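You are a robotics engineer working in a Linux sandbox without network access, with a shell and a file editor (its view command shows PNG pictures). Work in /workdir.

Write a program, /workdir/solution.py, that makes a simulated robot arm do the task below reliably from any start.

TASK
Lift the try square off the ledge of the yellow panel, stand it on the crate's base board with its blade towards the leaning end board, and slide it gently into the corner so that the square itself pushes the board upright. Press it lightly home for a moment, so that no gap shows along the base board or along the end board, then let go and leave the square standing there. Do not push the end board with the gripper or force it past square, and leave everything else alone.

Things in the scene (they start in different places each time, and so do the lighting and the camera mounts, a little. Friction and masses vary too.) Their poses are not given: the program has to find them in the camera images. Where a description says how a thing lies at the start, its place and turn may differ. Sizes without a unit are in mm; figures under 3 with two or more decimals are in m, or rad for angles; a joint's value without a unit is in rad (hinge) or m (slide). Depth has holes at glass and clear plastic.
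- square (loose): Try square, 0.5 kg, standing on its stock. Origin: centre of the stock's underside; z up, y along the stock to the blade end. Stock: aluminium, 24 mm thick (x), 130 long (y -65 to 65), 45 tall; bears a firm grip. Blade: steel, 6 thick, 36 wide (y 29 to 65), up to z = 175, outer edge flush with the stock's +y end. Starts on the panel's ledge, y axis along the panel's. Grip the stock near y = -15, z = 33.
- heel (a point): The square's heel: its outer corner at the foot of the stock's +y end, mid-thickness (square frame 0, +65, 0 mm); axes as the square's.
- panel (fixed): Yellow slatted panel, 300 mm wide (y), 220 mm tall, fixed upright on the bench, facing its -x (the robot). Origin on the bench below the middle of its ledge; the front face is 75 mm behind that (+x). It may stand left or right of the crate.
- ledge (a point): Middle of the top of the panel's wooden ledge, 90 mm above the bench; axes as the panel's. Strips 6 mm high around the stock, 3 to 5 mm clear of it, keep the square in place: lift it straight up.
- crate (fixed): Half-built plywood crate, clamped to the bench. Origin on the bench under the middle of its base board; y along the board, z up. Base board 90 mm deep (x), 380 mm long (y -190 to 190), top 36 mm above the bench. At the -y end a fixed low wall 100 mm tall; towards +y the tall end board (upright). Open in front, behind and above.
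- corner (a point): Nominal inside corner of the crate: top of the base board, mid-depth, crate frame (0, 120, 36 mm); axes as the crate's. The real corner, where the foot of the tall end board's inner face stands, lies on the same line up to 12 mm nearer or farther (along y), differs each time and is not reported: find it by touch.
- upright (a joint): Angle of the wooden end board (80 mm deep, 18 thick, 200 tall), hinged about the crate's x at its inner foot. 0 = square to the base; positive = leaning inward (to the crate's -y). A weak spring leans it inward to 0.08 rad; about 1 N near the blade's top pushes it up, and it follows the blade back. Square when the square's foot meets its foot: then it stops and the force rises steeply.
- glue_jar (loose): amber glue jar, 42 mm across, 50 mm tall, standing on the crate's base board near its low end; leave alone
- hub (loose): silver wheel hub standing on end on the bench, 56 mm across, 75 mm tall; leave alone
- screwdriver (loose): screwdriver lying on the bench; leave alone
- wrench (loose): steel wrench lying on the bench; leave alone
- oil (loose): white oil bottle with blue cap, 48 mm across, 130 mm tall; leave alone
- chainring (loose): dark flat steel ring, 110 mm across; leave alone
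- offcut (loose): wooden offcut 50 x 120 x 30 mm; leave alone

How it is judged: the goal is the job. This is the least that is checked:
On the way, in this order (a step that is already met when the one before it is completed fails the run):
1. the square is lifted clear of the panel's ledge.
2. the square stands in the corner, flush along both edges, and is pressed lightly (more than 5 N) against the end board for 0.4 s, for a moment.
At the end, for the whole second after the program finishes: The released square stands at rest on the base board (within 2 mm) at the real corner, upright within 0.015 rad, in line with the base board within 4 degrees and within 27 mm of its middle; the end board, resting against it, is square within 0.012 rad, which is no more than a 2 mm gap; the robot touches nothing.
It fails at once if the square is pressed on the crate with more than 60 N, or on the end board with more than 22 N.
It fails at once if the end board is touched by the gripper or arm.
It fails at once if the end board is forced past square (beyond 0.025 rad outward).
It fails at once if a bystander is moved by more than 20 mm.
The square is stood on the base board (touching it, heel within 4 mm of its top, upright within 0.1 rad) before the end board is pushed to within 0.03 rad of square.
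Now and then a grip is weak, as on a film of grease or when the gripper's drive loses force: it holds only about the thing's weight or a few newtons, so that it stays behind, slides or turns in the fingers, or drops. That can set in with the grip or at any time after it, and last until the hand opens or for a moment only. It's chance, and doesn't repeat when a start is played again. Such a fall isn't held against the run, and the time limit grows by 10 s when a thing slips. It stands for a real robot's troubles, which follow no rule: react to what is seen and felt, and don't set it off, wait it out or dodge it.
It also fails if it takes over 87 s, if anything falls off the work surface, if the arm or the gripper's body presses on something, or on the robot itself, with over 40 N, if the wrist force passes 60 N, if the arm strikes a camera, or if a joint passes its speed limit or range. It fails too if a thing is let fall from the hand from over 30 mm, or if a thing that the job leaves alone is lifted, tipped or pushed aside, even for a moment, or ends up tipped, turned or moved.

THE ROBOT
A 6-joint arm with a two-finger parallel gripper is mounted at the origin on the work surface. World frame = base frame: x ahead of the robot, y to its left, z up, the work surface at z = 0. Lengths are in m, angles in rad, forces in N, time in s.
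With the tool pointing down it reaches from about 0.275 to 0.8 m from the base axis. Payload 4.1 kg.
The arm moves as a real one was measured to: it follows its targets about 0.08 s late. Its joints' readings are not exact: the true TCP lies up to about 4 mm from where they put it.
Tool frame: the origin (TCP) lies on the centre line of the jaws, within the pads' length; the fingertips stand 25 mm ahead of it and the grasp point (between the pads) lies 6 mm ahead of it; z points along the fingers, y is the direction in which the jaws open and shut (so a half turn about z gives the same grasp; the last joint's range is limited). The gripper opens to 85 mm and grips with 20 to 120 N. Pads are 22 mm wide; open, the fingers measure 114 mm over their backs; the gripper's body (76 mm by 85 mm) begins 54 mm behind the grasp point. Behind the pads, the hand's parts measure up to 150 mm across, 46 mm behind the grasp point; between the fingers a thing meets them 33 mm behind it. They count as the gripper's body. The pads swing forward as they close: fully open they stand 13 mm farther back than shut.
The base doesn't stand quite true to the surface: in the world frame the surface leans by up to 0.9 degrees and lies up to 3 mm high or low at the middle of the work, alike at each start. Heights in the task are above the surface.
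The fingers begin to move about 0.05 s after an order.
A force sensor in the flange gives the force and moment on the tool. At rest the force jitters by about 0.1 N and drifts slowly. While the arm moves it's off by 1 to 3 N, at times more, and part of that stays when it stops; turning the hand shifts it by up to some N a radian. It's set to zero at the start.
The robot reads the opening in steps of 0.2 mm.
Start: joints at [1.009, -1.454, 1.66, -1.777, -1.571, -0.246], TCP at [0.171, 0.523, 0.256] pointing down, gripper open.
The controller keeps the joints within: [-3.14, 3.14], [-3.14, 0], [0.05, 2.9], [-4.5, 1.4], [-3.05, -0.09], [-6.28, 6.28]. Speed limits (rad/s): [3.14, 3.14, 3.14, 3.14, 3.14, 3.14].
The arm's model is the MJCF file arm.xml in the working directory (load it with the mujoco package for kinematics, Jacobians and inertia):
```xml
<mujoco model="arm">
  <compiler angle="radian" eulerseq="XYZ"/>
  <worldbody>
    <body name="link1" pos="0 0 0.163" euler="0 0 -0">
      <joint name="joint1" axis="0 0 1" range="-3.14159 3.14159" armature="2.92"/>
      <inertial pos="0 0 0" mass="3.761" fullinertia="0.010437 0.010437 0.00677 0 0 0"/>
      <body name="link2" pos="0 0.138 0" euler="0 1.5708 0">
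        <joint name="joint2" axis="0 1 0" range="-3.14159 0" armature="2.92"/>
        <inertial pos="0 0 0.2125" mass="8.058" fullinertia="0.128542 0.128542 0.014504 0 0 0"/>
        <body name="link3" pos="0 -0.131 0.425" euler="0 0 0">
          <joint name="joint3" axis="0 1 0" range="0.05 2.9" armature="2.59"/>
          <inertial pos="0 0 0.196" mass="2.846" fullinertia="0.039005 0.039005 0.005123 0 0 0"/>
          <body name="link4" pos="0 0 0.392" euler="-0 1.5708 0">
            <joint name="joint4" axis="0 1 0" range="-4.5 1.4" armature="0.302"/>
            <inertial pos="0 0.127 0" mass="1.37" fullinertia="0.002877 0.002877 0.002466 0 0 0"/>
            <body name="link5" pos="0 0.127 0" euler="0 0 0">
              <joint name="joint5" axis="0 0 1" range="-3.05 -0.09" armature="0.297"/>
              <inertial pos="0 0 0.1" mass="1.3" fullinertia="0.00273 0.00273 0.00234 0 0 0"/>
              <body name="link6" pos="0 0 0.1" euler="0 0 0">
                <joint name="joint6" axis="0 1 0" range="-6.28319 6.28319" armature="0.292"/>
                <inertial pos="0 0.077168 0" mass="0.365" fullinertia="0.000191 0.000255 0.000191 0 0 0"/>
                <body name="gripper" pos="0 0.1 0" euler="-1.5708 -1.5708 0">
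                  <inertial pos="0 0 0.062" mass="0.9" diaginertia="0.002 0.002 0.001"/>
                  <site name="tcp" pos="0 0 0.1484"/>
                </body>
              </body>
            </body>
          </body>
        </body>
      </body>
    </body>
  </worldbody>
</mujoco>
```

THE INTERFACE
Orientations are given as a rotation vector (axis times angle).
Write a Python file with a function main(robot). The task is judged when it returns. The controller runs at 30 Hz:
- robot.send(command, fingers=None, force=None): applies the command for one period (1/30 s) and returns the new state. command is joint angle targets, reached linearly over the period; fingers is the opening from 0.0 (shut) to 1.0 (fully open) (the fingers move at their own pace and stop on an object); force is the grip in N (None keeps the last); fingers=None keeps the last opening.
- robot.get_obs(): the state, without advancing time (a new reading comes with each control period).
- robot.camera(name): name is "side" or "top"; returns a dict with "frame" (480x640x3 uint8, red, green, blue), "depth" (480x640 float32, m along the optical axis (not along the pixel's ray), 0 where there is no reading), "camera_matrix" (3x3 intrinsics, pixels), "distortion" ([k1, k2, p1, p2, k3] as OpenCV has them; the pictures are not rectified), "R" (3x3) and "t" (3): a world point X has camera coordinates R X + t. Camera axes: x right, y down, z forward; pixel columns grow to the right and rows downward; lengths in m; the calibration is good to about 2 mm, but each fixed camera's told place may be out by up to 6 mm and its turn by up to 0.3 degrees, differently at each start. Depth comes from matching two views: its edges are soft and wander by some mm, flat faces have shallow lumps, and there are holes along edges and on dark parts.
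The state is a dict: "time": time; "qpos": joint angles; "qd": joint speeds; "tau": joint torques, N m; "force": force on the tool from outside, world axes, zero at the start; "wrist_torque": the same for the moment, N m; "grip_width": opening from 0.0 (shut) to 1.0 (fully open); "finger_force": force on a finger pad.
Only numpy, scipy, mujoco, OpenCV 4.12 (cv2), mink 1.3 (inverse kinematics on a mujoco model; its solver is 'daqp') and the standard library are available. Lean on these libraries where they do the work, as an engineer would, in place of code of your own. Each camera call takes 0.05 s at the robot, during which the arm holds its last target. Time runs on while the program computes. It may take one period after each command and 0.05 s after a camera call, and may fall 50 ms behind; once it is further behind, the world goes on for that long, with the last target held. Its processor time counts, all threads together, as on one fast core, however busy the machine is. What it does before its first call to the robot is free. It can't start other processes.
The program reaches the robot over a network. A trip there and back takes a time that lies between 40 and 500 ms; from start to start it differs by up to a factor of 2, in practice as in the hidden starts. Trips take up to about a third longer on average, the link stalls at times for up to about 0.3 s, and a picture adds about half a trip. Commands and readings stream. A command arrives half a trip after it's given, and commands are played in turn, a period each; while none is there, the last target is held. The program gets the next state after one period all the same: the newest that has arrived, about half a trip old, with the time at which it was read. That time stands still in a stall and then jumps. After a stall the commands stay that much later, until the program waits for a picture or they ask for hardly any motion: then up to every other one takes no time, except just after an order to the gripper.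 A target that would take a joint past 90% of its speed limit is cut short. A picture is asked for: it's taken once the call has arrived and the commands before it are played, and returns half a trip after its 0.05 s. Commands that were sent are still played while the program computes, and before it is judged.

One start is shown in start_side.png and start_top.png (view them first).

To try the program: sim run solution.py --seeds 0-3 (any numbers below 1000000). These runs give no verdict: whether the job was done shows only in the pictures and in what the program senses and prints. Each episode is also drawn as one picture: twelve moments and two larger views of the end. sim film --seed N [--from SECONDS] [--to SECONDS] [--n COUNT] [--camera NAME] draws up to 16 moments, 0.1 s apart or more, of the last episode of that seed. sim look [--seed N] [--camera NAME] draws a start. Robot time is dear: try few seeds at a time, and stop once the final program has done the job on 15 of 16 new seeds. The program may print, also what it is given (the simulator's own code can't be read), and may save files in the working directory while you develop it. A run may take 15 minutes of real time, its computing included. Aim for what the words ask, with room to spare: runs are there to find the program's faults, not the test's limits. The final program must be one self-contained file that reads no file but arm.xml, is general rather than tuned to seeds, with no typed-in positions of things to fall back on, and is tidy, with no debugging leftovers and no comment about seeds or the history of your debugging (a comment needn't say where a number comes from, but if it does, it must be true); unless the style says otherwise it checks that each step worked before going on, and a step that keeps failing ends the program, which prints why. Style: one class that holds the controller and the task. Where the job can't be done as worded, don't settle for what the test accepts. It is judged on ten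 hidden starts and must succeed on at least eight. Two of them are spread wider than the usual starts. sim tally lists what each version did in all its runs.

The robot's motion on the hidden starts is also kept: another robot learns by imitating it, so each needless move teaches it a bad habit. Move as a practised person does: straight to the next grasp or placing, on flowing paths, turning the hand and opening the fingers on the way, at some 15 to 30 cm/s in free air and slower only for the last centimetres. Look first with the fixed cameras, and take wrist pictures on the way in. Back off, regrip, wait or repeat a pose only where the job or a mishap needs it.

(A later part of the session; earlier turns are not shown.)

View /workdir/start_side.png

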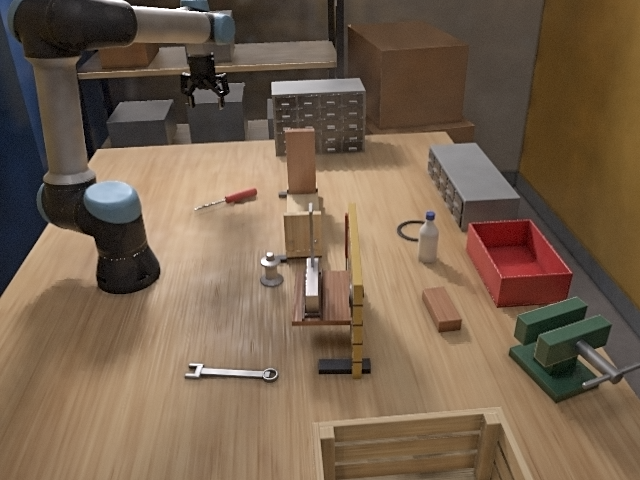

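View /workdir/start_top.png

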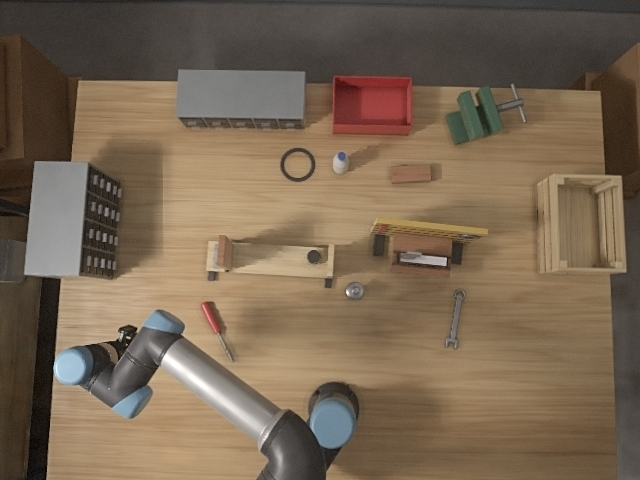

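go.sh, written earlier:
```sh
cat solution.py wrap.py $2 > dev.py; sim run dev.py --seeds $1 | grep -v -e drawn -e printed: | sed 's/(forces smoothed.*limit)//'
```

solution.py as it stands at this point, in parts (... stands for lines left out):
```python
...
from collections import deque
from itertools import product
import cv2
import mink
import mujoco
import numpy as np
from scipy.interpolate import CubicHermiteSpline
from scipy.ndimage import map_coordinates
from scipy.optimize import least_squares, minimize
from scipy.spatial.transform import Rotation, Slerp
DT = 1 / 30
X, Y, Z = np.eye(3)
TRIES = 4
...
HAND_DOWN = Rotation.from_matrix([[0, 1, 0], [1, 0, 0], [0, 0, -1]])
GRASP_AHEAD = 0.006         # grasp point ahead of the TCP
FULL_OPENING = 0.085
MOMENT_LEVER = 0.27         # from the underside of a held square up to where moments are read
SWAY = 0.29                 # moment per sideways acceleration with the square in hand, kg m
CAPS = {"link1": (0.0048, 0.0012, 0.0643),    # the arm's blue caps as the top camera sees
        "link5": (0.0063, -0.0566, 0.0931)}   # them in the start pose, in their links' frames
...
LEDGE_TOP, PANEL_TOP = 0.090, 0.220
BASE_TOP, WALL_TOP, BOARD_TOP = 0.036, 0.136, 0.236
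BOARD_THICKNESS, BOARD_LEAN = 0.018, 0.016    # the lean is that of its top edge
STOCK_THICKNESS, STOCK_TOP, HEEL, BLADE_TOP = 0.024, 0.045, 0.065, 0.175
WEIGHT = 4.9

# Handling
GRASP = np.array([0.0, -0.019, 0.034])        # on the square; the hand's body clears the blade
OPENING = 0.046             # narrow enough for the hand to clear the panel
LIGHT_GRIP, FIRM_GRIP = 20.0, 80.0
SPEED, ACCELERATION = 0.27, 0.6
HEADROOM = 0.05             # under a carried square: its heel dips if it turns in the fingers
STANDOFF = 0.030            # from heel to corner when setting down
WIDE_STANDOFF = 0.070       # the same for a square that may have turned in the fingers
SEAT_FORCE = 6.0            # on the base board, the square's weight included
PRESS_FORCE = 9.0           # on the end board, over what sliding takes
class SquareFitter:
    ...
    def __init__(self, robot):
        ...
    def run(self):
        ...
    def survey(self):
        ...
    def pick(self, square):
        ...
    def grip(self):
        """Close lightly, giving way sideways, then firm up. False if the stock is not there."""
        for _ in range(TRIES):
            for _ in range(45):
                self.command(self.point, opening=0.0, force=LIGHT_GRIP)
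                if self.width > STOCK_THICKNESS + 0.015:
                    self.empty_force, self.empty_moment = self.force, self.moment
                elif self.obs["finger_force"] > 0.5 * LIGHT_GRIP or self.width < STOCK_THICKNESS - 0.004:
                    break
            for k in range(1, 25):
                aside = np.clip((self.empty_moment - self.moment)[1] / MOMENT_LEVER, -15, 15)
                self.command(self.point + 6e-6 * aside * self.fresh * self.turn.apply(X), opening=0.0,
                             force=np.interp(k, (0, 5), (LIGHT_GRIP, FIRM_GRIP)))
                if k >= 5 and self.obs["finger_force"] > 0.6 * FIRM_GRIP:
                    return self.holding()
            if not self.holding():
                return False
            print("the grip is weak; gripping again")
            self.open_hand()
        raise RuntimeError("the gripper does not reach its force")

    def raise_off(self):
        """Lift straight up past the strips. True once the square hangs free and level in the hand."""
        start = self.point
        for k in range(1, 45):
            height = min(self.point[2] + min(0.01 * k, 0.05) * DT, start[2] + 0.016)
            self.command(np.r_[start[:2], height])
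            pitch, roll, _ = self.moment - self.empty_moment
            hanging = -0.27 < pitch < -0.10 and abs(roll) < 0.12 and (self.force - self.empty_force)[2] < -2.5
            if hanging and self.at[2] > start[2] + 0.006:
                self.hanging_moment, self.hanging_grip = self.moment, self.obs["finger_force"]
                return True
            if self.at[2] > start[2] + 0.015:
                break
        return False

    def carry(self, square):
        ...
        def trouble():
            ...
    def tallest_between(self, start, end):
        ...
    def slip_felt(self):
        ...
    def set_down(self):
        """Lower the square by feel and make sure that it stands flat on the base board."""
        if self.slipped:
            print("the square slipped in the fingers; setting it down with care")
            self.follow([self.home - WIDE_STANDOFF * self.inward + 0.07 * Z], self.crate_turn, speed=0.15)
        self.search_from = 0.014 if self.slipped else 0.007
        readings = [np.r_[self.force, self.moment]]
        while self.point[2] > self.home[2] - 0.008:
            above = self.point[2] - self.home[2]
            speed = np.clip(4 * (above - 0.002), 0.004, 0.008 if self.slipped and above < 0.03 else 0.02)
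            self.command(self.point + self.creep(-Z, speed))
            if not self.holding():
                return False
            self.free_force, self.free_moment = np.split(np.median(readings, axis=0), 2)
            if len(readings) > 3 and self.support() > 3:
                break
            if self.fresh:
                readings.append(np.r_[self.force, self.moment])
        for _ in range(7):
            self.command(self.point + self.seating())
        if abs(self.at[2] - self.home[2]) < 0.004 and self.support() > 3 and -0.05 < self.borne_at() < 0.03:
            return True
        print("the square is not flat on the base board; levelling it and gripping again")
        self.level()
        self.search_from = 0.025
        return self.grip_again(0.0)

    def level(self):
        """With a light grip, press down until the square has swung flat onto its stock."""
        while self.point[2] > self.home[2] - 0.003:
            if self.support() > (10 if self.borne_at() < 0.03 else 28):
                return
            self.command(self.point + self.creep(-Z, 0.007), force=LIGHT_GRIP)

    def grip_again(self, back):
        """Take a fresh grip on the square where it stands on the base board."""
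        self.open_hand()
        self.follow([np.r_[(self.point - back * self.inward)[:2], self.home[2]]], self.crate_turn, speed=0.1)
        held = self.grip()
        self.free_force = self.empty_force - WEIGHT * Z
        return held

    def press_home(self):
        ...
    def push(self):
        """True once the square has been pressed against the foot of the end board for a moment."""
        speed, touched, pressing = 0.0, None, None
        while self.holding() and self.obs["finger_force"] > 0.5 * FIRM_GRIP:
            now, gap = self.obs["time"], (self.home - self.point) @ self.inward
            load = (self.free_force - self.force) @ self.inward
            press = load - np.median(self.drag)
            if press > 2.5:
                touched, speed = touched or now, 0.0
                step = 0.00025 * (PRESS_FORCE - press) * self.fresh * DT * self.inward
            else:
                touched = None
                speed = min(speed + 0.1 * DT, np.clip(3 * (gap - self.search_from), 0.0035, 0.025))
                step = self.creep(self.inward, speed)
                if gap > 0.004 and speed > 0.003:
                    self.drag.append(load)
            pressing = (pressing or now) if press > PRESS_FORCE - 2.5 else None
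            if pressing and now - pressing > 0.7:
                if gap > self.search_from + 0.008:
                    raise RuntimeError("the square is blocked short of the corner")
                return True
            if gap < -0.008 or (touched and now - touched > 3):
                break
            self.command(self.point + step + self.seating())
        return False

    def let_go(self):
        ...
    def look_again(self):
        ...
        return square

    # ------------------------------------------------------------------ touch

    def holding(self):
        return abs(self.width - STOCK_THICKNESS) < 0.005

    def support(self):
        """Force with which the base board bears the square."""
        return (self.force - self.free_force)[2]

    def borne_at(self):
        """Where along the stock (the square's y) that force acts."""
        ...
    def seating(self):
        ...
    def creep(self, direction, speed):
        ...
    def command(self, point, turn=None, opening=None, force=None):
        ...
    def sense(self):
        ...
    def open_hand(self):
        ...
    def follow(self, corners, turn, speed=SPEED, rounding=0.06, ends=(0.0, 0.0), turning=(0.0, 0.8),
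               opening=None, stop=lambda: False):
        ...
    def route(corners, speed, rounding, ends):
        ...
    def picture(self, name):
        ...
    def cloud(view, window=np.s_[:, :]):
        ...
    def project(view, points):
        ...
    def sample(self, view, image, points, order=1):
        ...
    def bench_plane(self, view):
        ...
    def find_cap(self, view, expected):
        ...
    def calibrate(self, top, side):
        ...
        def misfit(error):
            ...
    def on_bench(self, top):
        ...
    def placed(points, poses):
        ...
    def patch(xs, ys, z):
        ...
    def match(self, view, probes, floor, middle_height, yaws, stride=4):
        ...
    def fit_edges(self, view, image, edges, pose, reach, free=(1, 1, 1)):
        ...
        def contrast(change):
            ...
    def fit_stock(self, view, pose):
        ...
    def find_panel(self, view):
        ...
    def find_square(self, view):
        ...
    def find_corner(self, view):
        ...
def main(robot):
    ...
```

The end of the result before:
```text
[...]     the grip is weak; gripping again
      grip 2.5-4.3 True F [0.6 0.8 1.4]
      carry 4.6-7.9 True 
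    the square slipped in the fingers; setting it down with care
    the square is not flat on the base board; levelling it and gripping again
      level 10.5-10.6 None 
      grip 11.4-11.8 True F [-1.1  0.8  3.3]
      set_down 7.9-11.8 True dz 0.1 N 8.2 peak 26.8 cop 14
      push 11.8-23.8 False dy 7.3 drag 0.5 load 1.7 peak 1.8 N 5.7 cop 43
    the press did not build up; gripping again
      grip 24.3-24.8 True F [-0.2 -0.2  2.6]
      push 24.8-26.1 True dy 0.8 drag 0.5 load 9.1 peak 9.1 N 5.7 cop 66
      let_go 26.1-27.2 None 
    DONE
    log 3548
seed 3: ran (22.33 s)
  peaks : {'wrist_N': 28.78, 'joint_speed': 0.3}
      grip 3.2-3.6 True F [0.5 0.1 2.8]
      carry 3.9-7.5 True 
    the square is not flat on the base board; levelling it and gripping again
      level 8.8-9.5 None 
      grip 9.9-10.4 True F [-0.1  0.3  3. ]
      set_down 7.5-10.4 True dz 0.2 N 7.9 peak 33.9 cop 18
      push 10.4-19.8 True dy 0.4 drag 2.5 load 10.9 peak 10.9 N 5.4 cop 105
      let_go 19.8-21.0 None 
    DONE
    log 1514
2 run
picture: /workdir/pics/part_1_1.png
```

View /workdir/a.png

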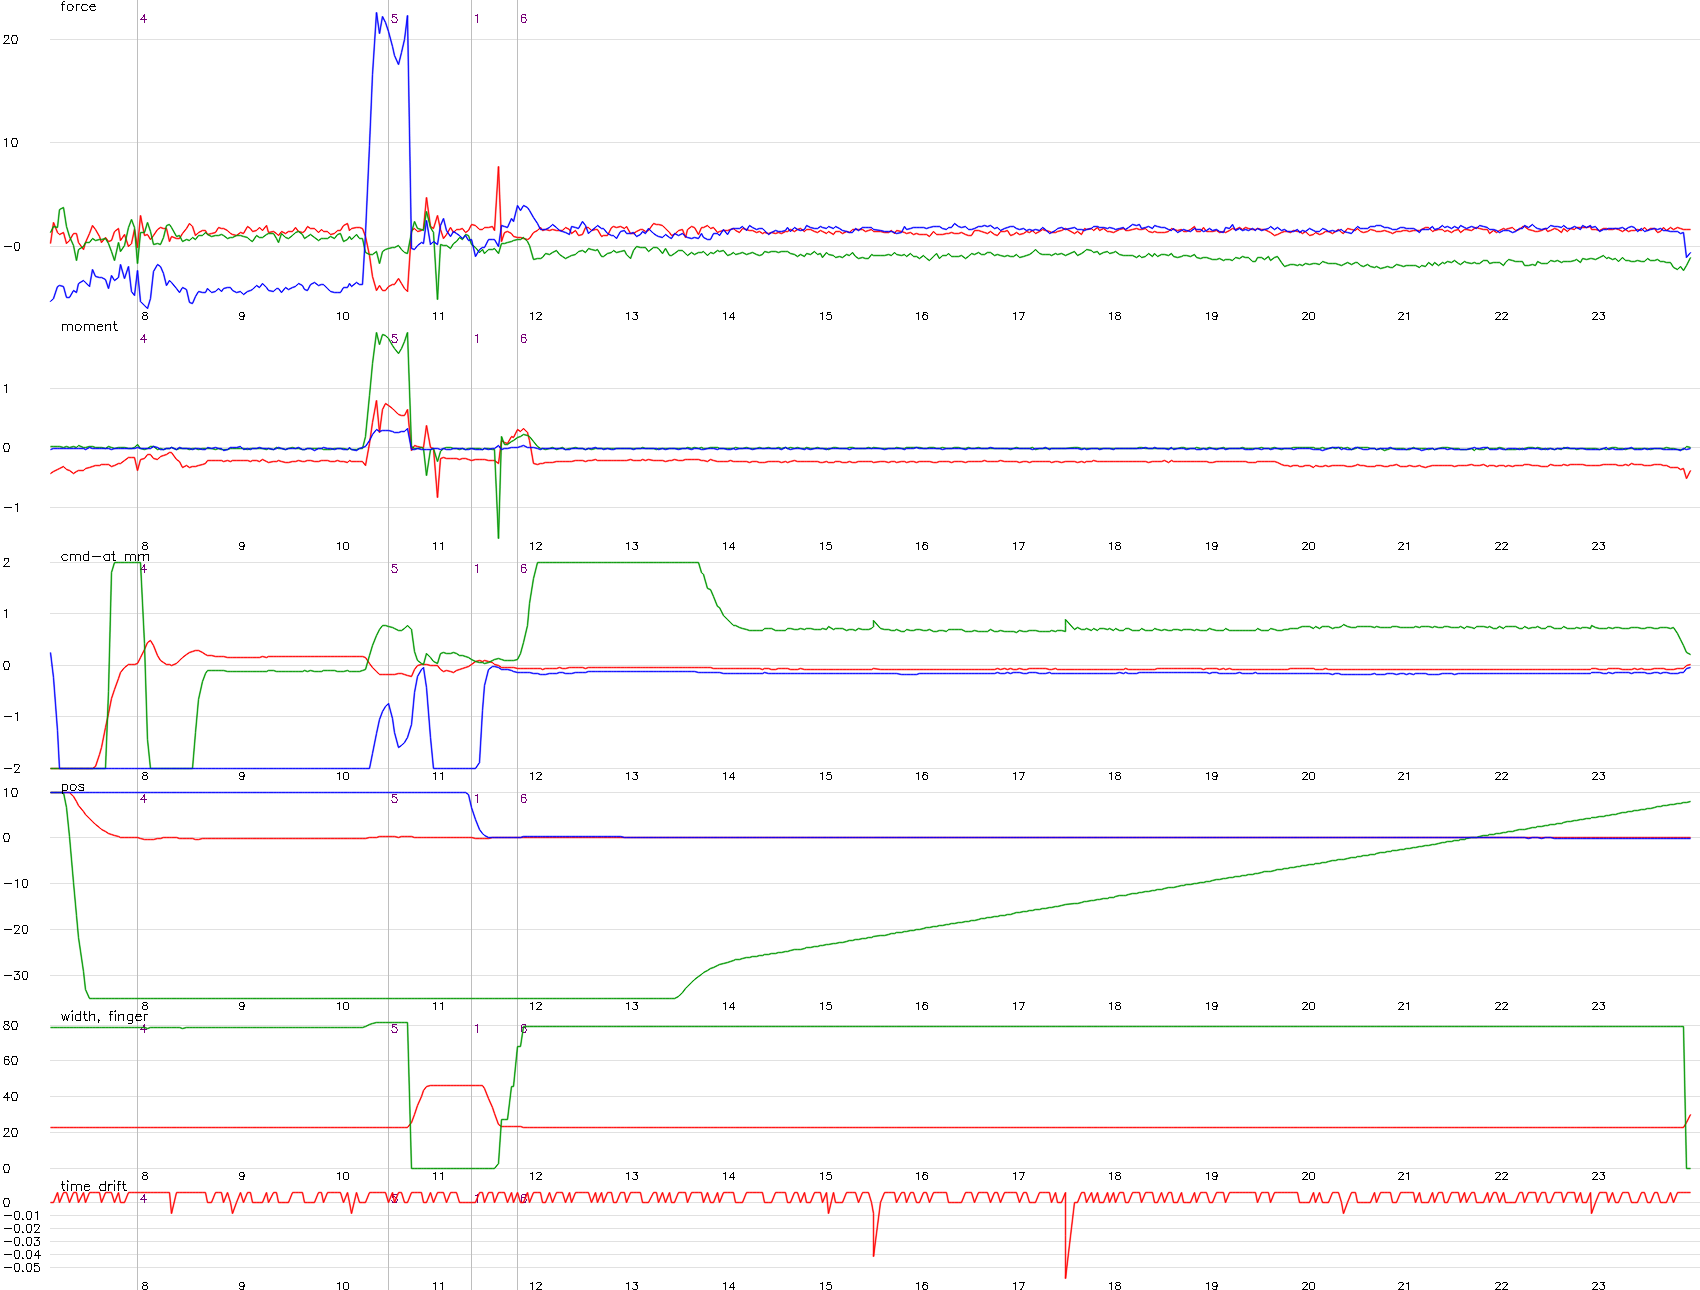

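```bash
cd /workdir; python - <<'E'
import pickle,numpy as np
np.set_printoptions(precision=2,suppress=True,linewidth=200)
L=pickle.load(open('logs/r1514.pkl','rb'))['log'];A=L[(L[:,0]>8.4)&(L[:,0]<9.8)]
print(np.c_[A[:,:2],A[:,4]*1e3,A[:,7]*1e3,A[:,8:14],A[:,14]*1e3,A[:,15]])
L=pickle.load(open('logs/r3548.pkl','rb'))['log'];A=L[(L[:,0]>2.6)&(L[:,0]<4.4)][::2]
print(np.c_[A[:,:2],A[:,4]*1e3,A[:,7]*1e3,A[:,8:14],A[:,14]*1e3,A[:,15]])
E
```

```text
[[ 8.43  4.   72.29 72.46 -0.47 -0.42 -4.29 -0.14  0.04  0.03 22.67 78.17]
 [ 8.47  4.   72.15 72.36 -0.82 -0.36 -3.56 -0.09  0.11  0.03 22.67 78.23]
 [ 8.49  4.   72.02 72.3  -1.07 -0.34 -3.29 -0.06  0.17  0.04 22.67 78.31]
 [ 8.53  4.   71.89 72.19 -1.21 -0.41 -2.14 -0.01  0.23  0.07 22.67 78.47]
 [ 8.57  4.   71.87 72.11 -1.43 -0.36 -1.5   0.04  0.29  0.08 22.67 78.6 ]
 [ 8.6   4.   71.86 72.02 -1.62 -0.32 -0.54  0.1   0.35  0.1  22.67 78.73]
 [ 8.63  4.   71.85 71.95 -1.9  -0.21 -0.13  0.14  0.42  0.1  22.67 78.86]
 [ 8.67  4.   71.85 71.88 -2.01 -0.46  1.    0.18  0.45  0.14 22.67 78.96]
 [ 8.7   4.   71.85 71.86 -2.14 -0.33  1.04  0.23  0.48  0.12 22.67 79.  ]
 [ 8.73  4.   71.86 71.84 -2.23 -0.31  1.18  0.25  0.49  0.13 22.67 79.02]
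 [ 8.76  4.   71.86 71.84 -2.14 -0.12  1.24  0.26  0.5   0.15 22.67 79.02]
 [ 8.8   5.   71.63 71.84 -2.2  -0.06  1.31  0.27  0.49  0.14 22.67 79.02]
 [ 8.83  5.   71.39 71.84 -2.32 -0.29  1.52  0.28  0.5   0.15 22.67 79.02]
 [ 8.87  5.   71.16 71.84 -2.23 -0.17  1.02  0.28  0.51  0.14 22.67 79.02]
 [ 8.89  5.   70.93 71.83 -2.12 -0.05  1.33  0.29  0.51  0.15 22.67 79.03]
 [ 8.93  5.   70.69 71.72 -2.35 -0.45  2.66  0.3   0.58  0.16 22.67 79.2 ]
 [ 8.97  5.   70.46 71.59 -2.31 -0.73  3.69  0.36  0.64  0.17 22.67 79.39]
 [ 9.    5.   70.23 71.45 -2.45 -0.9   5.3   0.43  0.71  0.2  22.67 79.58]
 [ 9.03  5.   69.99 71.34 -2.86 -0.69  6.46  0.51  0.79  0.21 22.67 79.72]
 [ 9.07  5.   69.76 71.17 -3.33 -0.46  8.35  0.64  0.89  0.24 22.67 79.95]
 [ 9.09  5.   69.53 71.06 -3.76 -0.79  9.59  0.72  0.96  0.26 22.67 80.09]
 [ 9.13  5.   69.29 70.89 -3.99 -0.96 11.17  0.85  1.08  0.28 22.67 80.33]
 [ 9.17  5.   69.06 70.78 -2.19 -1.55 10.55  0.52  0.51  0.11 22.67 80.15]
 [ 9.2   5.   68.83 70.61 -2.79 -1.69 12.12  0.73  0.67  0.17 22.67 80.33]
 [ 9.23  5.   68.66 70.43 -1.89 -2.03 11.15  0.53  0.38  0.07 22.67 80.12]
 [ 9.26  5.   68.48 70.31 -2.32 -1.95 13.09  0.64  0.48  0.1  22.67 80.33]
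 [ 9.29  5.   68.36 70.16 -2.84 -2.09 14.93  0.79  0.61  0.14 22.67 80.59]
 [ 9.33  5.   68.21 69.98 -0.52 -3.64 11.17  0.1   0.01 -0.   22.67 80.13]
 [ 9.37  5.   68.03 69.8  -1.76 -2.69 14.48  0.4   0.27  0.01 22.67 80.51]
 [ 9.4   5.   67.85 69.73 -3.2  -1.   18.8   0.95  0.72  0.05 22.67 81.12]
 [ 9.43  5.   67.78 69.71 -4.18  0.09 21.07  1.19  1.    0.06 22.67 81.43]
 [ 9.46  5.   67.76 69.69 -5.    0.68 23.12  1.39  1.21  0.07 22.67 81.71]
 [ 9.5   5.   67.76 69.66 -5.93  1.73 26.72  1.73  1.53  0.08 22.67 82.23]
 [ 9.53  5.   67.76 69.63 -6.56  2.49 28.31  1.87  1.71  0.08 22.67 82.52]
 [ 9.57  5.   67.76 69.63 -6.46  2.43 28.74  1.91  1.73  0.08 22.67 82.63]
 [ 9.6   5.   67.76 69.63  0.11 -0.94 12.28  0.46 -0.18 -0.04 23.32 44.92]
 [ 9.63  5.   67.76 68.91 -0.78  0.21 -0.13 -0.02  0.01  0.   27.46  0.  ]
 [ 9.67  5.   67.76 68.28 -0.49  0.08 -0.18  0.01  0.03  0.01 32.26  0.  ]
 [ 9.7   5.   67.76 67.99 -0.79 -0.02 -0.13  0.    0.01  0.   37.27  0.  ]
 [ 9.72  5.   67.76 67.89 -0.48  0.01  0.04 -0.01  0.01 -0.   40.98  0.  ]
 [ 9.77  5.   67.76 67.82 -0.26  0.03  0.31 -0.01  0.01  0.   45.56  0.  ]]
[[  2.61   1.   124.   124.26   0.85   0.15  -1.68  -0.86   0.02  -0.02  44.68   0.  ]
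 [  2.67   1.   124.   123.93   1.14  -0.15  -1.57  -0.83   0.01  -0.03  35.31   0.  ]
 [  2.74   1.   124.   123.95   8.22  -1.63   0.07  -0.79  -1.68  -0.99  25.29   3.34]
 [  2.81   1.   124.   124.12   1.28   0.23  -0.34  -0.61  -0.1   -0.1   23.76  21.4 ]
 [  2.88   1.   124.   124.14   1.19   0.13  -0.27  -0.66  -0.04  -0.05  23.54  32.82]
 [  2.94   1.   124.   124.15   1.76  -0.44  -0.24  -0.68  -0.18  -0.29  23.32  43.88]
 [  3.02   1.   124.   124.11   2.58   0.72  -1.87  -0.68  -0.37  -0.35  23.76  18.27]
 [  3.08   1.   124.   124.1    2.44   0.23  -1.41  -0.69  -0.3   -0.31  23.76  15.71]
 [  3.15   1.   124.   124.1    2.09   0.18  -1.1   -0.69  -0.23  -0.28  23.76  15.53]
 [  3.22   1.   124.   124.1    1.84   0.1   -0.9   -0.72  -0.17  -0.25  23.76  15.51]
 [  3.28   1.   124.   124.09   1.65   0.02  -0.92  -0.73  -0.14  -0.24  23.76  15.52]
 [  3.35   1.   124.   124.09   1.47  -0.45  -0.69  -0.74  -0.12  -0.21  23.76  15.52]
 [  3.41   1.   124.   124.09   1.53  -0.3   -0.71  -0.75  -0.08  -0.22  23.76  15.52]
 [  3.48   1.   124.   124.09   1.42  -0.15  -0.71  -0.75  -0.06  -0.2   23.76  15.52]
 [  3.55   1.   124.   124.09   1.47  -0.13  -0.65  -0.76  -0.04  -0.19  23.76  15.52]
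 [  3.61   1.   124.   124.08   1.18  -0.22  -0.64  -0.77  -0.03  -0.19  23.76  15.52]
 [  3.68   1.   124.   124.1    1.37  -0.34  -0.68  -0.78  -0.04  -0.16  23.54  20.88]
 [  3.75   1.   124.   124.02   1.07  -0.11  -1.62  -0.83   0.03  -0.01  30.73   0.  ]
 [  3.82   1.   124.   124.01   1.13  -0.17  -1.69  -0.84   0.03  -0.02  40.54   0.  ]
 [  3.88   1.   124.   124.01   0.9    0.27  -1.61  -0.83   0.03  -0.01  45.77   0.  ]
 [  3.95   1.   124.   124.     0.9   -0.1   -1.62  -0.84   0.03  -0.01  45.99   0.  ]
 [  4.02   1.   124.   124.     0.81   0.02  -1.72  -0.82   0.03  -0.02  39.02   0.  ]
 [  4.08   1.   124.   124.     0.82  -0.03  -1.55  -0.84   0.02  -0.02  28.99   0.  ]
 [  4.15   1.   124.   124.07   1.1    0.16  -0.69  -0.64   0.02  -0.1   23.54  25.14]
 [  4.22   1.   124.   124.08   1.34  -0.24  -0.37  -0.75  -0.03  -0.14  23.54  32.73]
 [  4.28   1.   124.   124.12   1.32   0.82  -0.66  -0.65  -0.02  -0.11  23.11  55.76]
 [  4.34   1.   124.29 124.16   0.97  -0.79   0.29  -0.77  -0.02  -0.09  23.11  67.3 ]]
```

```bash
cd /workdir; cat > f_loose.py <<'E'
def ro(s):
    for name,o,f in(('shut,20',0,20),('23.2',.0232,20),('23.5',.0235,20),('23.8',.0238,20),('24.1',.0241,20)):
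        for k in range(12): s.command(s.point,opening=o,force=f)
        print(name,round(s.width*1e3,2),round(s.obs['finger_force'],1))
    raise RuntimeError('test')
L.raise_off=ro
E
sh go.sh 1 f_loose.py
```

```text
seed 1: ran (6.31 s)
  peaks : {'wrist_N': 3.17, 'joint_speed': 0.29}
      grip 2.5-2.9 True F [-0.5 -0.3  2. ]
    shut,20 22.89 78.1
    23.2 23.32 42.6
    23.5 23.54 29.2
    23.8 23.98 17.7
    24.1 24.2 8.2
    STOPPED test
    log 3548
1 run
```

```bash
cd /workdir; python - <<'E'
s=open('solution.py').read()
a=s.index("    def level(self)");b=s.index("    def grip_again")
s=s[:a]+'''    def level(self):
        """With the fingers loosened, go down until the square has swung flat onto its stock."""
        for _ in range(8):
            self.command(self.point, opening=LOOSE_OPENING, force=LIGHT_GRIP)
        while self.point[2] > self.home[2] and self.support() < 16:
            self.command(self.point + self.creep(-Z, 0.012))

'''+s[b:]
s=s.replace("LIGHT_GRIP, FIRM_GRIP =","LOOSE_OPENING = 0.0238      # the pads still hold the stock, but it can turn between them\nLIGHT_GRIP, FIRM_GRIP =")
s=s.replace('''            above = self.point[2] - self.home[2]
            speed = np.clip(4 * (above - 0.002), 0.004, 0.008 if self.slipped and above < 0.03 else 0.02)
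''','''            fastest = 0.04 if not self.firm() else 0.01 if self.slipped else 0.02
            speed = np.clip(4 * (self.point[2] - self.home[2] - 0.002), 0.004, fastest)
''')
s=s.replace('''if k >= 5 and self.obs["finger_force"] > 0.6 * FIRM_GRIP:''','''if k >= 5 and self.firm():''')
s=s.replace('''while self.holding() and self.obs["finger_force"] > 0.5 * FIRM_GRIP:''','''while self.holding() and self.firm():''')
s=s.replace('''            pitch, roll, _ = self.moment''','''            if not self.firm():
                break
            pitch, roll, _ = self.moment''')
s=s.replace('''    def support(self):''','''    def firm(self):
        return self.obs["finger_force"] > 0.6 * FIRM_GRIP

    def support(self):''')
open('solution.py','w').write(s)
E
sh go.sh 1 f_pivot.py;  python pl.py logs/r3548.pkl a.png 7 22; sh go.sh 24-35
```

View /workdir/a.png

```text
seed 1: ran (28.67 s)
  peaks : {'wrist_N': 10.75, 'joint_speed': 0.39}
      grip 2.5-2.9 True F [-0.5 -0.7  2.4]
      carry 3.2-6.5 True 
    the square slipped in the fingers; setting it down with care
    the square is not flat on the base board; levelling it and gripping again
      level 10.9-14.1 None 
      grip 14.4-14.8 True F [-0.5  0.4  2.6]
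      set_down 6.5-14.8 True dz 0.1 N 7.5 peak 15.6 cop 10
      push 14.8-26.1 True dy 1.6 drag 2.3 load 10.9 peak 10.9 N 5.5 cop 90
      let_go 26.1-27.2 None 
    DONE
    log 3548
1 run
seed 24: ran (15.95 s)
  peaks : {'wrist_N': 10.32, 'joint_speed': 0.29}
      grip 3.2-3.7 True F [0.3 0.2 3. ]
      raise_off 3.7-4.0 True h 5.8 M [-0.15 -0.    0.01]
      carry 4.0-7.6 True 
      set_down 7.6-9.1 True dz 0.8 N 7.3 peak 7.4 cop -4
      push 9.1-13.5 True dy -1.7 drag 2.5 load 10.7 peak 10.8 N 5.3 cop 85
      let_go 13.5-14.6 None 
    DONE
    log 1455
seed 25: ran (31.14 s)
  peaks : {'wrist_N': 12.62, 'joint_speed': 0.46}
      grip 4.7-5.1 True F [-0.1 -0.4  1.9]
      raise_off 5.1-5.4 True h 6.0 M [-0.15  0.01  0.01]
      carry 5.4-8.3 True 
    the square slipped in the fingers; setting it down with care
    the square is not flat on the base board; levelling it and gripping again
      level 15.9-16.5 None 
      grip 16.8-17.2 True F [-1.  -0.2  3.5]
      set_down 8.3-17.2 True dz 0.2 N 8.4 peak 17.5 cop -13
      push 17.2-28.6 True dy 2.5 drag 2.0 load 10.8 peak 11.6 N 6.4 cop 70
      let_go 28.6-29.8 None 
    DONE
    log -2517
seed 26: ran (26.83 s)
  peaks : {'wrist_N': 10.51, 'joint_speed': 0.36}
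      grip 4.3-4.8 True F [-0.  -0.6  3.2]
      raise_off 4.8-5.1 True h 6.3 M [-0.16  0.01 -0.01]
      carry 5.1-7.5 True 
    the square slipped in the fingers; setting it down with care
      set_down 7.5-16.1 True dz -0.2 N 12.8 peak 13.4 cop -9
      push 16.1-24.4 True dy 1.1 drag 2.1 load 10.6 peak 10.7 N 6.8 cop 63
      let_go 24.4-25.5 None 
    DONE
    log -1839
seed 27: ran (26.38 s)
  peaks : {'wrist_N': 10.57, 'joint_speed': 0.31}
      grip 3.2-3.6 True F [-5.3 -0.4  5.8]
      raise_off 3.6-3.9 True h 6.0 M [-0.17  0.   -0.02]
      carry 3.9-7.0 True 
    the square slipped in the fingers; setting it down with care
      set_down 7.0-15.5 True dz 0.2 N 9.2 peak 9.5 cop -6
      push 15.5-23.7 True dy -0.7 drag 2.3 load 10.5 peak 10.6 N 5.5 cop 76
      let_go 23.7-24.9 None 
    DONE
    log 1440
seed 28: ran (18.16 s)
  peaks : {'wrist_N': 11.41, 'joint_speed': 0.49}
      grip 4.6-5.0 True F [-2.3  0.1  3.4]
      raise_off 5.0-5.4 True h 7.3 M [-0.16  0.   -0.  ]
      carry 5.4-9.0 True 
      set_down 9.0-10.5 True dz 0.6 N 9.1 peak 9.6 cop 4
      push 10.5-15.7 True dy 1.9 drag 2.5 load 10.7 peak 11.0 N 7.0 cop 65
      let_go 15.7-16.8 None 
    DONE
    log -2107
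seed 29: ran (17.05 s)
  peaks : {'wrist_N': 11.54, 'joint_speed': 0.44}
      grip 5.0-5.5 True F [-0.1 -0.3  0.5]
      raise_off 5.5-5.9 True h 6.2 M [-0.19 -0.04 -0.  ]
      carry 5.9-8.9 True 
      set_down 8.9-11.1 True dz -1.1 N 14.5 peak 15.4 cop -3
      push 11.1-14.5 True dy -4.4 drag 2.9 load 11.4 peak 11.8 N 6.3 cop 89
      let_go 14.5-15.7 None 
    DONE
    log -3516
seed 30: ran (16.82 s)
  peaks : {'wrist_N': 11.08, 'joint_speed': 0.34}
      grip 4.2-4.7 True F [0.6 0.1 3. ]
      raise_off 4.7-5.1 True h 7.5 M [-0.17 -0.01  0.01]
      carry 5.1-8.0 True 
      set_down 8.0-9.6 True dz 0.3 N 8.7 peak 9.3 cop 5
      push 9.6-14.3 True dy 0.1 drag 2.6 load 10.9 peak 10.9 N 6.7 cop 57
      let_go 14.3-15.4 None 
    DONE
    log -1130
seed 31: ran (18.68 s)
  peaks : {'wrist_N': 10.11, 'joint_speed': 0.28}
      grip 3.1-3.5 True F [ 0.3 -0.3  0.9]
      raise_off 3.5-3.9 True h 6.4 M [-0.12  0.    0.02]
      carry 3.9-7.5 True 
      set_down 7.5-8.8 True dz 1.5 N 7.3 peak 7.6 cop -9
      push 8.8-12.2 False dy -20.7 drag -1.2 load 2.4 peak 2.6 N 6.2 cop 32
    the press did not build up; gripping again
      grip 12.7-13.1 True F [-0.5 -0.2  1. ]
      push 13.1-16.2 True dy -6.5 drag 2.1 load 10.6 peak 10.6 N 5.6 cop 100
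      let_go 16.2-17.3 None 
    DONE
    log 1827
seed 32: ran (16.12 s, 0.05 s of it while the program computed)
  peaks : {'wrist_N': 14.9, 'joint_speed': 0.31}
      grip 2.6-3.1 True F [-0.1 -0.   2.2]
      raise_off 3.1-3.4 True h 7.1 M [-0.15 -0.01  0.01]
      carry 3.4-7.0 True 
      set_down 7.0-8.9 True dz 0.6 N 18.4 peak 18.4 cop -10
      push 8.9-13.6 True dy -1.0 drag 2.6 load 11.3 peak 11.3 N 5.9 cop 54
      let_go 13.6-14.8 None 
    DONE
    log 3564
seed 33: ran (17.01 s)
  peaks : {'wrist_N': 10.34, 'joint_speed': 0.35}
      grip 3.2-3.9 True F [ 0.3 -0.   2. ]
      raise_off 3.9-4.3 True h 6.8 M [-0.19  0.01  0.01]
      carry 4.3-8.1 True 
      set_down 8.1-9.7 True dz 0.9 N 10.8 peak 11.5 cop -5
      push 9.7-14.5 True dy -0.1 drag 2.3 load 10.8 peak 10.8 N 5.3 cop 94
      let_go 14.5-15.6 None 
    DONE
    log 1455
seed 34: ran (16.94 s)
  peaks : {'wrist_N': 11.14, 'joint_speed': 0.35}
      grip 4.3-5.2 True F [-7.7  0.1  6.2]
      raise_off 5.2-5.7 True h 6.7 M [-0.16  0.   -0.01]
      carry 5.7-8.7 True 
      set_down 8.7-10.4 True dz 0.5 N 9.4 peak 9.5 cop -5
      push 10.4-14.2 True dy -3.3 drag 2.6 load 11.1 peak 11.1 N 6.7 cop 68
      let_go 14.2-15.2 None 
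    DONE
    log -1224
seed 35: ran (17.32 s)
  peaks : {'wrist_N': 10.37, 'joint_speed': 0.31}
      grip 3.5-4.2 True F [ 0.6 -0.5  1.1]
      raise_off 4.2-4.7 True h 6.2 M [-0.17 -0.02 -0.02]
      carry 4.7-8.4 True 
      set_down 8.4-9.8 True dz 1.5 N 6.8 peak 6.9 cop -1
      push 9.8-14.8 True dy 0.3 drag 2.5 load 10.6 peak 10.6 N 4.5 cop 88
      let_go 14.8-15.9 None 
    DONE
    log 1412
12 run
```

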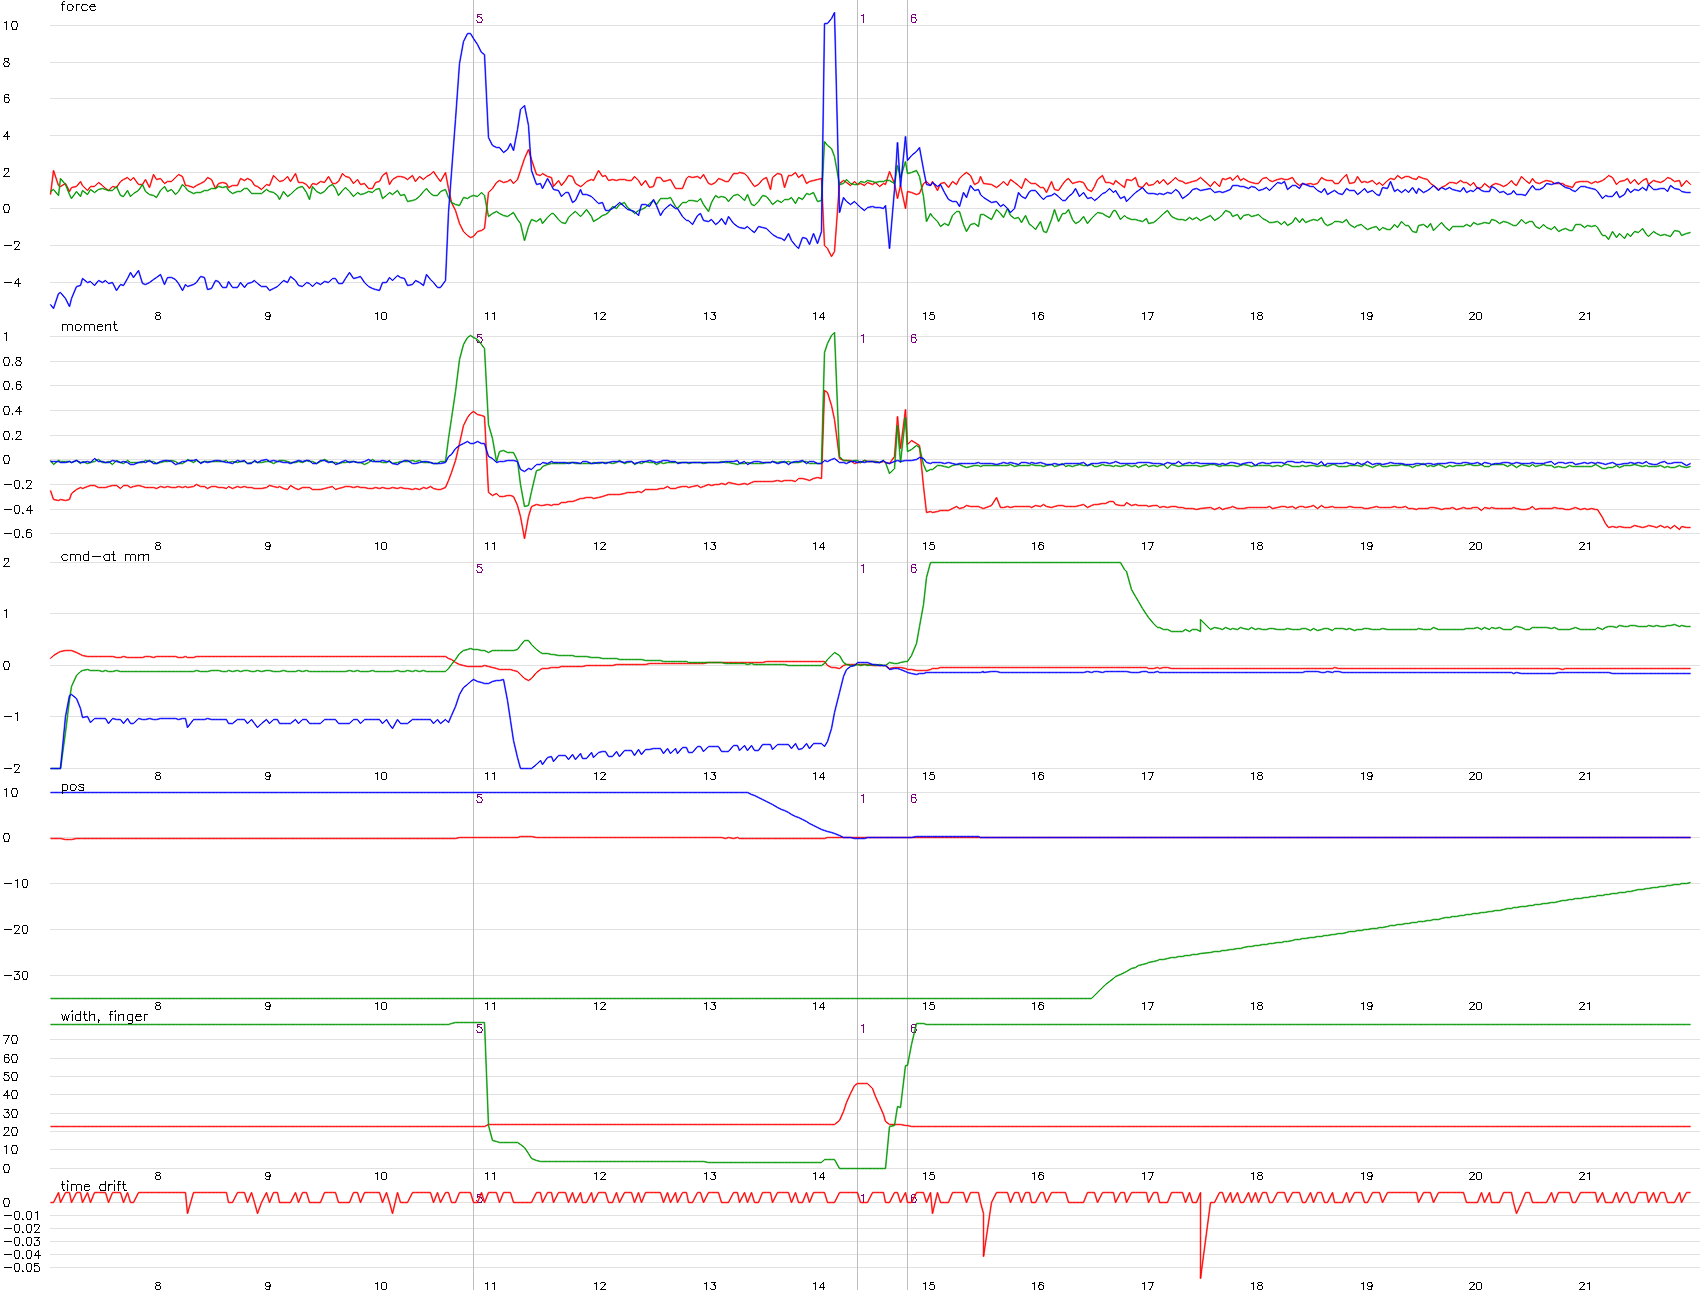

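```bash
cd /workdir; cat > an5.py <<'E'
import pickle,glob,sys,numpy as np,mujoco
from scipy.spatial.transform import Rotation
np.set_printoptions(precision=2,suppress=True,linewidth=200)
m=mujoco.MjModel.from_xml_path('arm.xml');d=mujoco.MjData(m)
for f in sys.argv[1:]:
    L=pickle.load(open(f'logs/r{f}.pkl','rb'))['log'];L=L[np.r_[True,np.diff(L[:,0])>1e-6]];i=np.nonzero(L[:,1]==3)[0];L=L[i[0]-1:i[-1]+5]
    v=[]
    for r in L:
        d.qpos[:]=r[19:25];mujoco.mj_forward(m,d);J=np.zeros((3,6));mujoco.mj_jacSite(m,d,J,None,0);v.append(J@r[25:31])
    v=np.array(v);R=Rotation.from_rotvec(L[:,16:19]).inv();a=R.apply(np.gradient(v,L[:,0],axis=0));M=R.apply(L[:,11:14])
    r=M-M[0]-.29*np.cross(a,[0,0,-1]);n=np.linalg.norm(r,axis=1);k=n.argmax();print(f,n.max())
    if n.max()>.09: k=np.argmax(n>.09);print(np.c_[L[:,0],r,a,M,L[:,14]*1e3,L[:,15],np.linalg.norm(v,axis=1)][max(k-3,0):k+9])
E
python an5.py -2517 -1839 1440 -2107 -3516 -1130 3564 1455 -1224 1412; python pl.py logs/r1827.pkl a.png 3
```

View /workdir/a.png

```text
-2517 0.8757923960413646
[[ 6.58  0.04  0.01 -0.02  0.01  0.09 -0.45 -0.17 -0.   -0.   22.89 78.    0.27]
 [ 6.61  0.01  0.01 -0.02 -0.03 -0.05 -0.37 -0.17 -0.01 -0.01 22.89 78.    0.27]
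 [ 6.62 -0.01  0.02 -0.02 -0.04 -0.07 -0.33 -0.18 -0.01 -0.   22.89 78.    0.27]
 [ 6.68 -0.3   0.03 -0.02 -0.13 -1.08 -0.07 -0.17 -0.03 -0.01 22.89 77.99  0.27]
 [ 6.71  0.54 -0.04 -0.01 -0.1  -1.04 -0.07  0.65 -0.09  0.   22.89 77.98  0.23]
 [ 6.74 -0.1   0.02 -0.02  0.03  0.14 -0.08 -0.33  0.01 -0.   22.89 77.98  0.22]
 [ 6.78  0.   -0.01 -0.02  0.06  0.6   0.   -0.36 -0.01 -0.01 22.89 77.99  0.24]
 [ 6.82  0.03  0.01 -0.01  0.02  0.3   0.02 -0.25 -0.    0.   22.89 77.99  0.26]
 [ 6.85  0.03  0.01 -0.02  0.02  0.14  0.01 -0.2  -0.   -0.   22.89 77.99  0.27]
 [ 6.88  0.03  0.01 -0.02  0.01  0.07  0.01 -0.18 -0.   -0.   22.89 77.99  0.27]
 [ 6.92  0.01  0.01 -0.01 -0.01 -0.   -0.01 -0.18 -0.02  0.   22.89 77.99  0.27]
 [ 6.95  0.02 -0.   -0.01  0.02  0.04 -0.02 -0.18 -0.01  0.   22.89 77.98  0.27]]
-1839 0.36460523255278976
[[ 5.58 -0.02 -0.01 -0.01 -0.1   0.47 -0.47 -0.34 -0.04 -0.01 22.67 78.21  0.19]
 [ 5.62  0.02  0.    0.   -0.08  0.46 -0.55 -0.29 -0.02  0.   22.67 78.21  0.18]
 [ 5.64  0.01  0.   -0.   -0.09  0.44 -0.55 -0.3  -0.02  0.   22.67 78.21  0.17]
 [ 5.71 -0.16 -0.03 -0.01  0.06 -0.09 -0.66 -0.32 -0.01 -0.01 22.67 78.21  0.16]
 [ 5.75  0.36  0.03 -0.   -0.08 -0.04 -0.68  0.2   0.01 -0.   22.67 78.21  0.12]
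 [ 5.78 -0.05 -0.    0.   -0.14  0.64 -0.26 -0.42 -0.05  0.   22.67 78.21  0.12]
 [ 5.81 -0.02  0.   -0.01 -0.04  0.9   0.   -0.46 -0.01 -0.01 22.67 78.21  0.14]
 [ 5.84 -0.   -0.01  0.01 -0.04  0.78 -0.12 -0.41 -0.02  0.01 22.67 78.21  0.16]
 [ 5.88 -0.01 -0.    0.01 -0.06  0.7  -0.3  -0.4  -0.02  0.01 22.67 78.21  0.18]
 [ 5.91  0.01  0.01  0.01 -0.08  0.68 -0.39 -0.37 -0.02  0.01 22.67 78.21  0.2 ]
 [ 5.95  0.01 -0.   -0.   -0.1   0.65 -0.4  -0.35 -0.03 -0.   22.67 78.21  0.22]
 [ 5.97 -0.03 -0.01 -0.   -0.09  0.58 -0.32 -0.37 -0.03 -0.   22.67 78.21  0.24]]
1440 0.10439355556077602
[[ 4.47  0.02  0.    0.    0.01 -0.27  0.13 -0.05 -0.    0.   22.89 78.41  0.27]
 [ 4.5   0.02 -0.   -0.   -0.01 -0.26 -0.13 -0.05 -0.01 -0.   22.89 78.41  0.27]
 [ 4.65 -0.02 -0.03 -0.01 -0.27  0.34 -1.86 -0.27 -0.12 -0.01 22.89 78.42  0.1 ]
 [ 4.68 -0.07  0.07  0.01 -0.36 -0.08 -0.63 -0.2  -0.04  0.01 22.89 78.41  0.03]
 [ 4.72  0.   -0.03  0.01  0.2  -0.94  2.15  0.12  0.02  0.01 22.89 78.45  0.07]
 [ 4.73 -0.04 -0.    0.01  0.49 -1.06  2.59  0.12  0.13  0.01 22.89 78.47  0.12]
 [ 4.78 -0.01 -0.02  0.01  0.24 -0.67  0.89  0.03  0.04  0.01 22.89 78.49  0.22]
 [ 4.81  0.02 -0.02  0.    0.06 -0.57  0.18  0.04 -0.01  0.   22.89 78.49  0.24]
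 [ 4.84  0.01  0.01 -0.   -0.02 -0.49 -0.26  0.   -0.01 -0.   22.89 78.49  0.24]
 [ 4.88  0.03 -0.01 -0.01 -0.02 -0.42 -0.42  0.   -0.03 -0.01 22.89 78.49  0.24]
 [ 4.92  0.02  0.01 -0.01  0.02 -0.43 -0.46 -0.01  0.   -0.01 22.89 78.49  0.23]
 [ 4.95  0.01 -0.01  0.    0.04 -0.43 -0.44 -0.02 -0.01  0.   22.89 78.49  0.23]]
-2107 0.05882270401526195
-3516 0.06780122617436664
-1130 0.06454414187771419
3564 0.07355256797630606
1455 0.03860346204033371
-1224 0.04989164486065574
1412 0.04562640326979118
```

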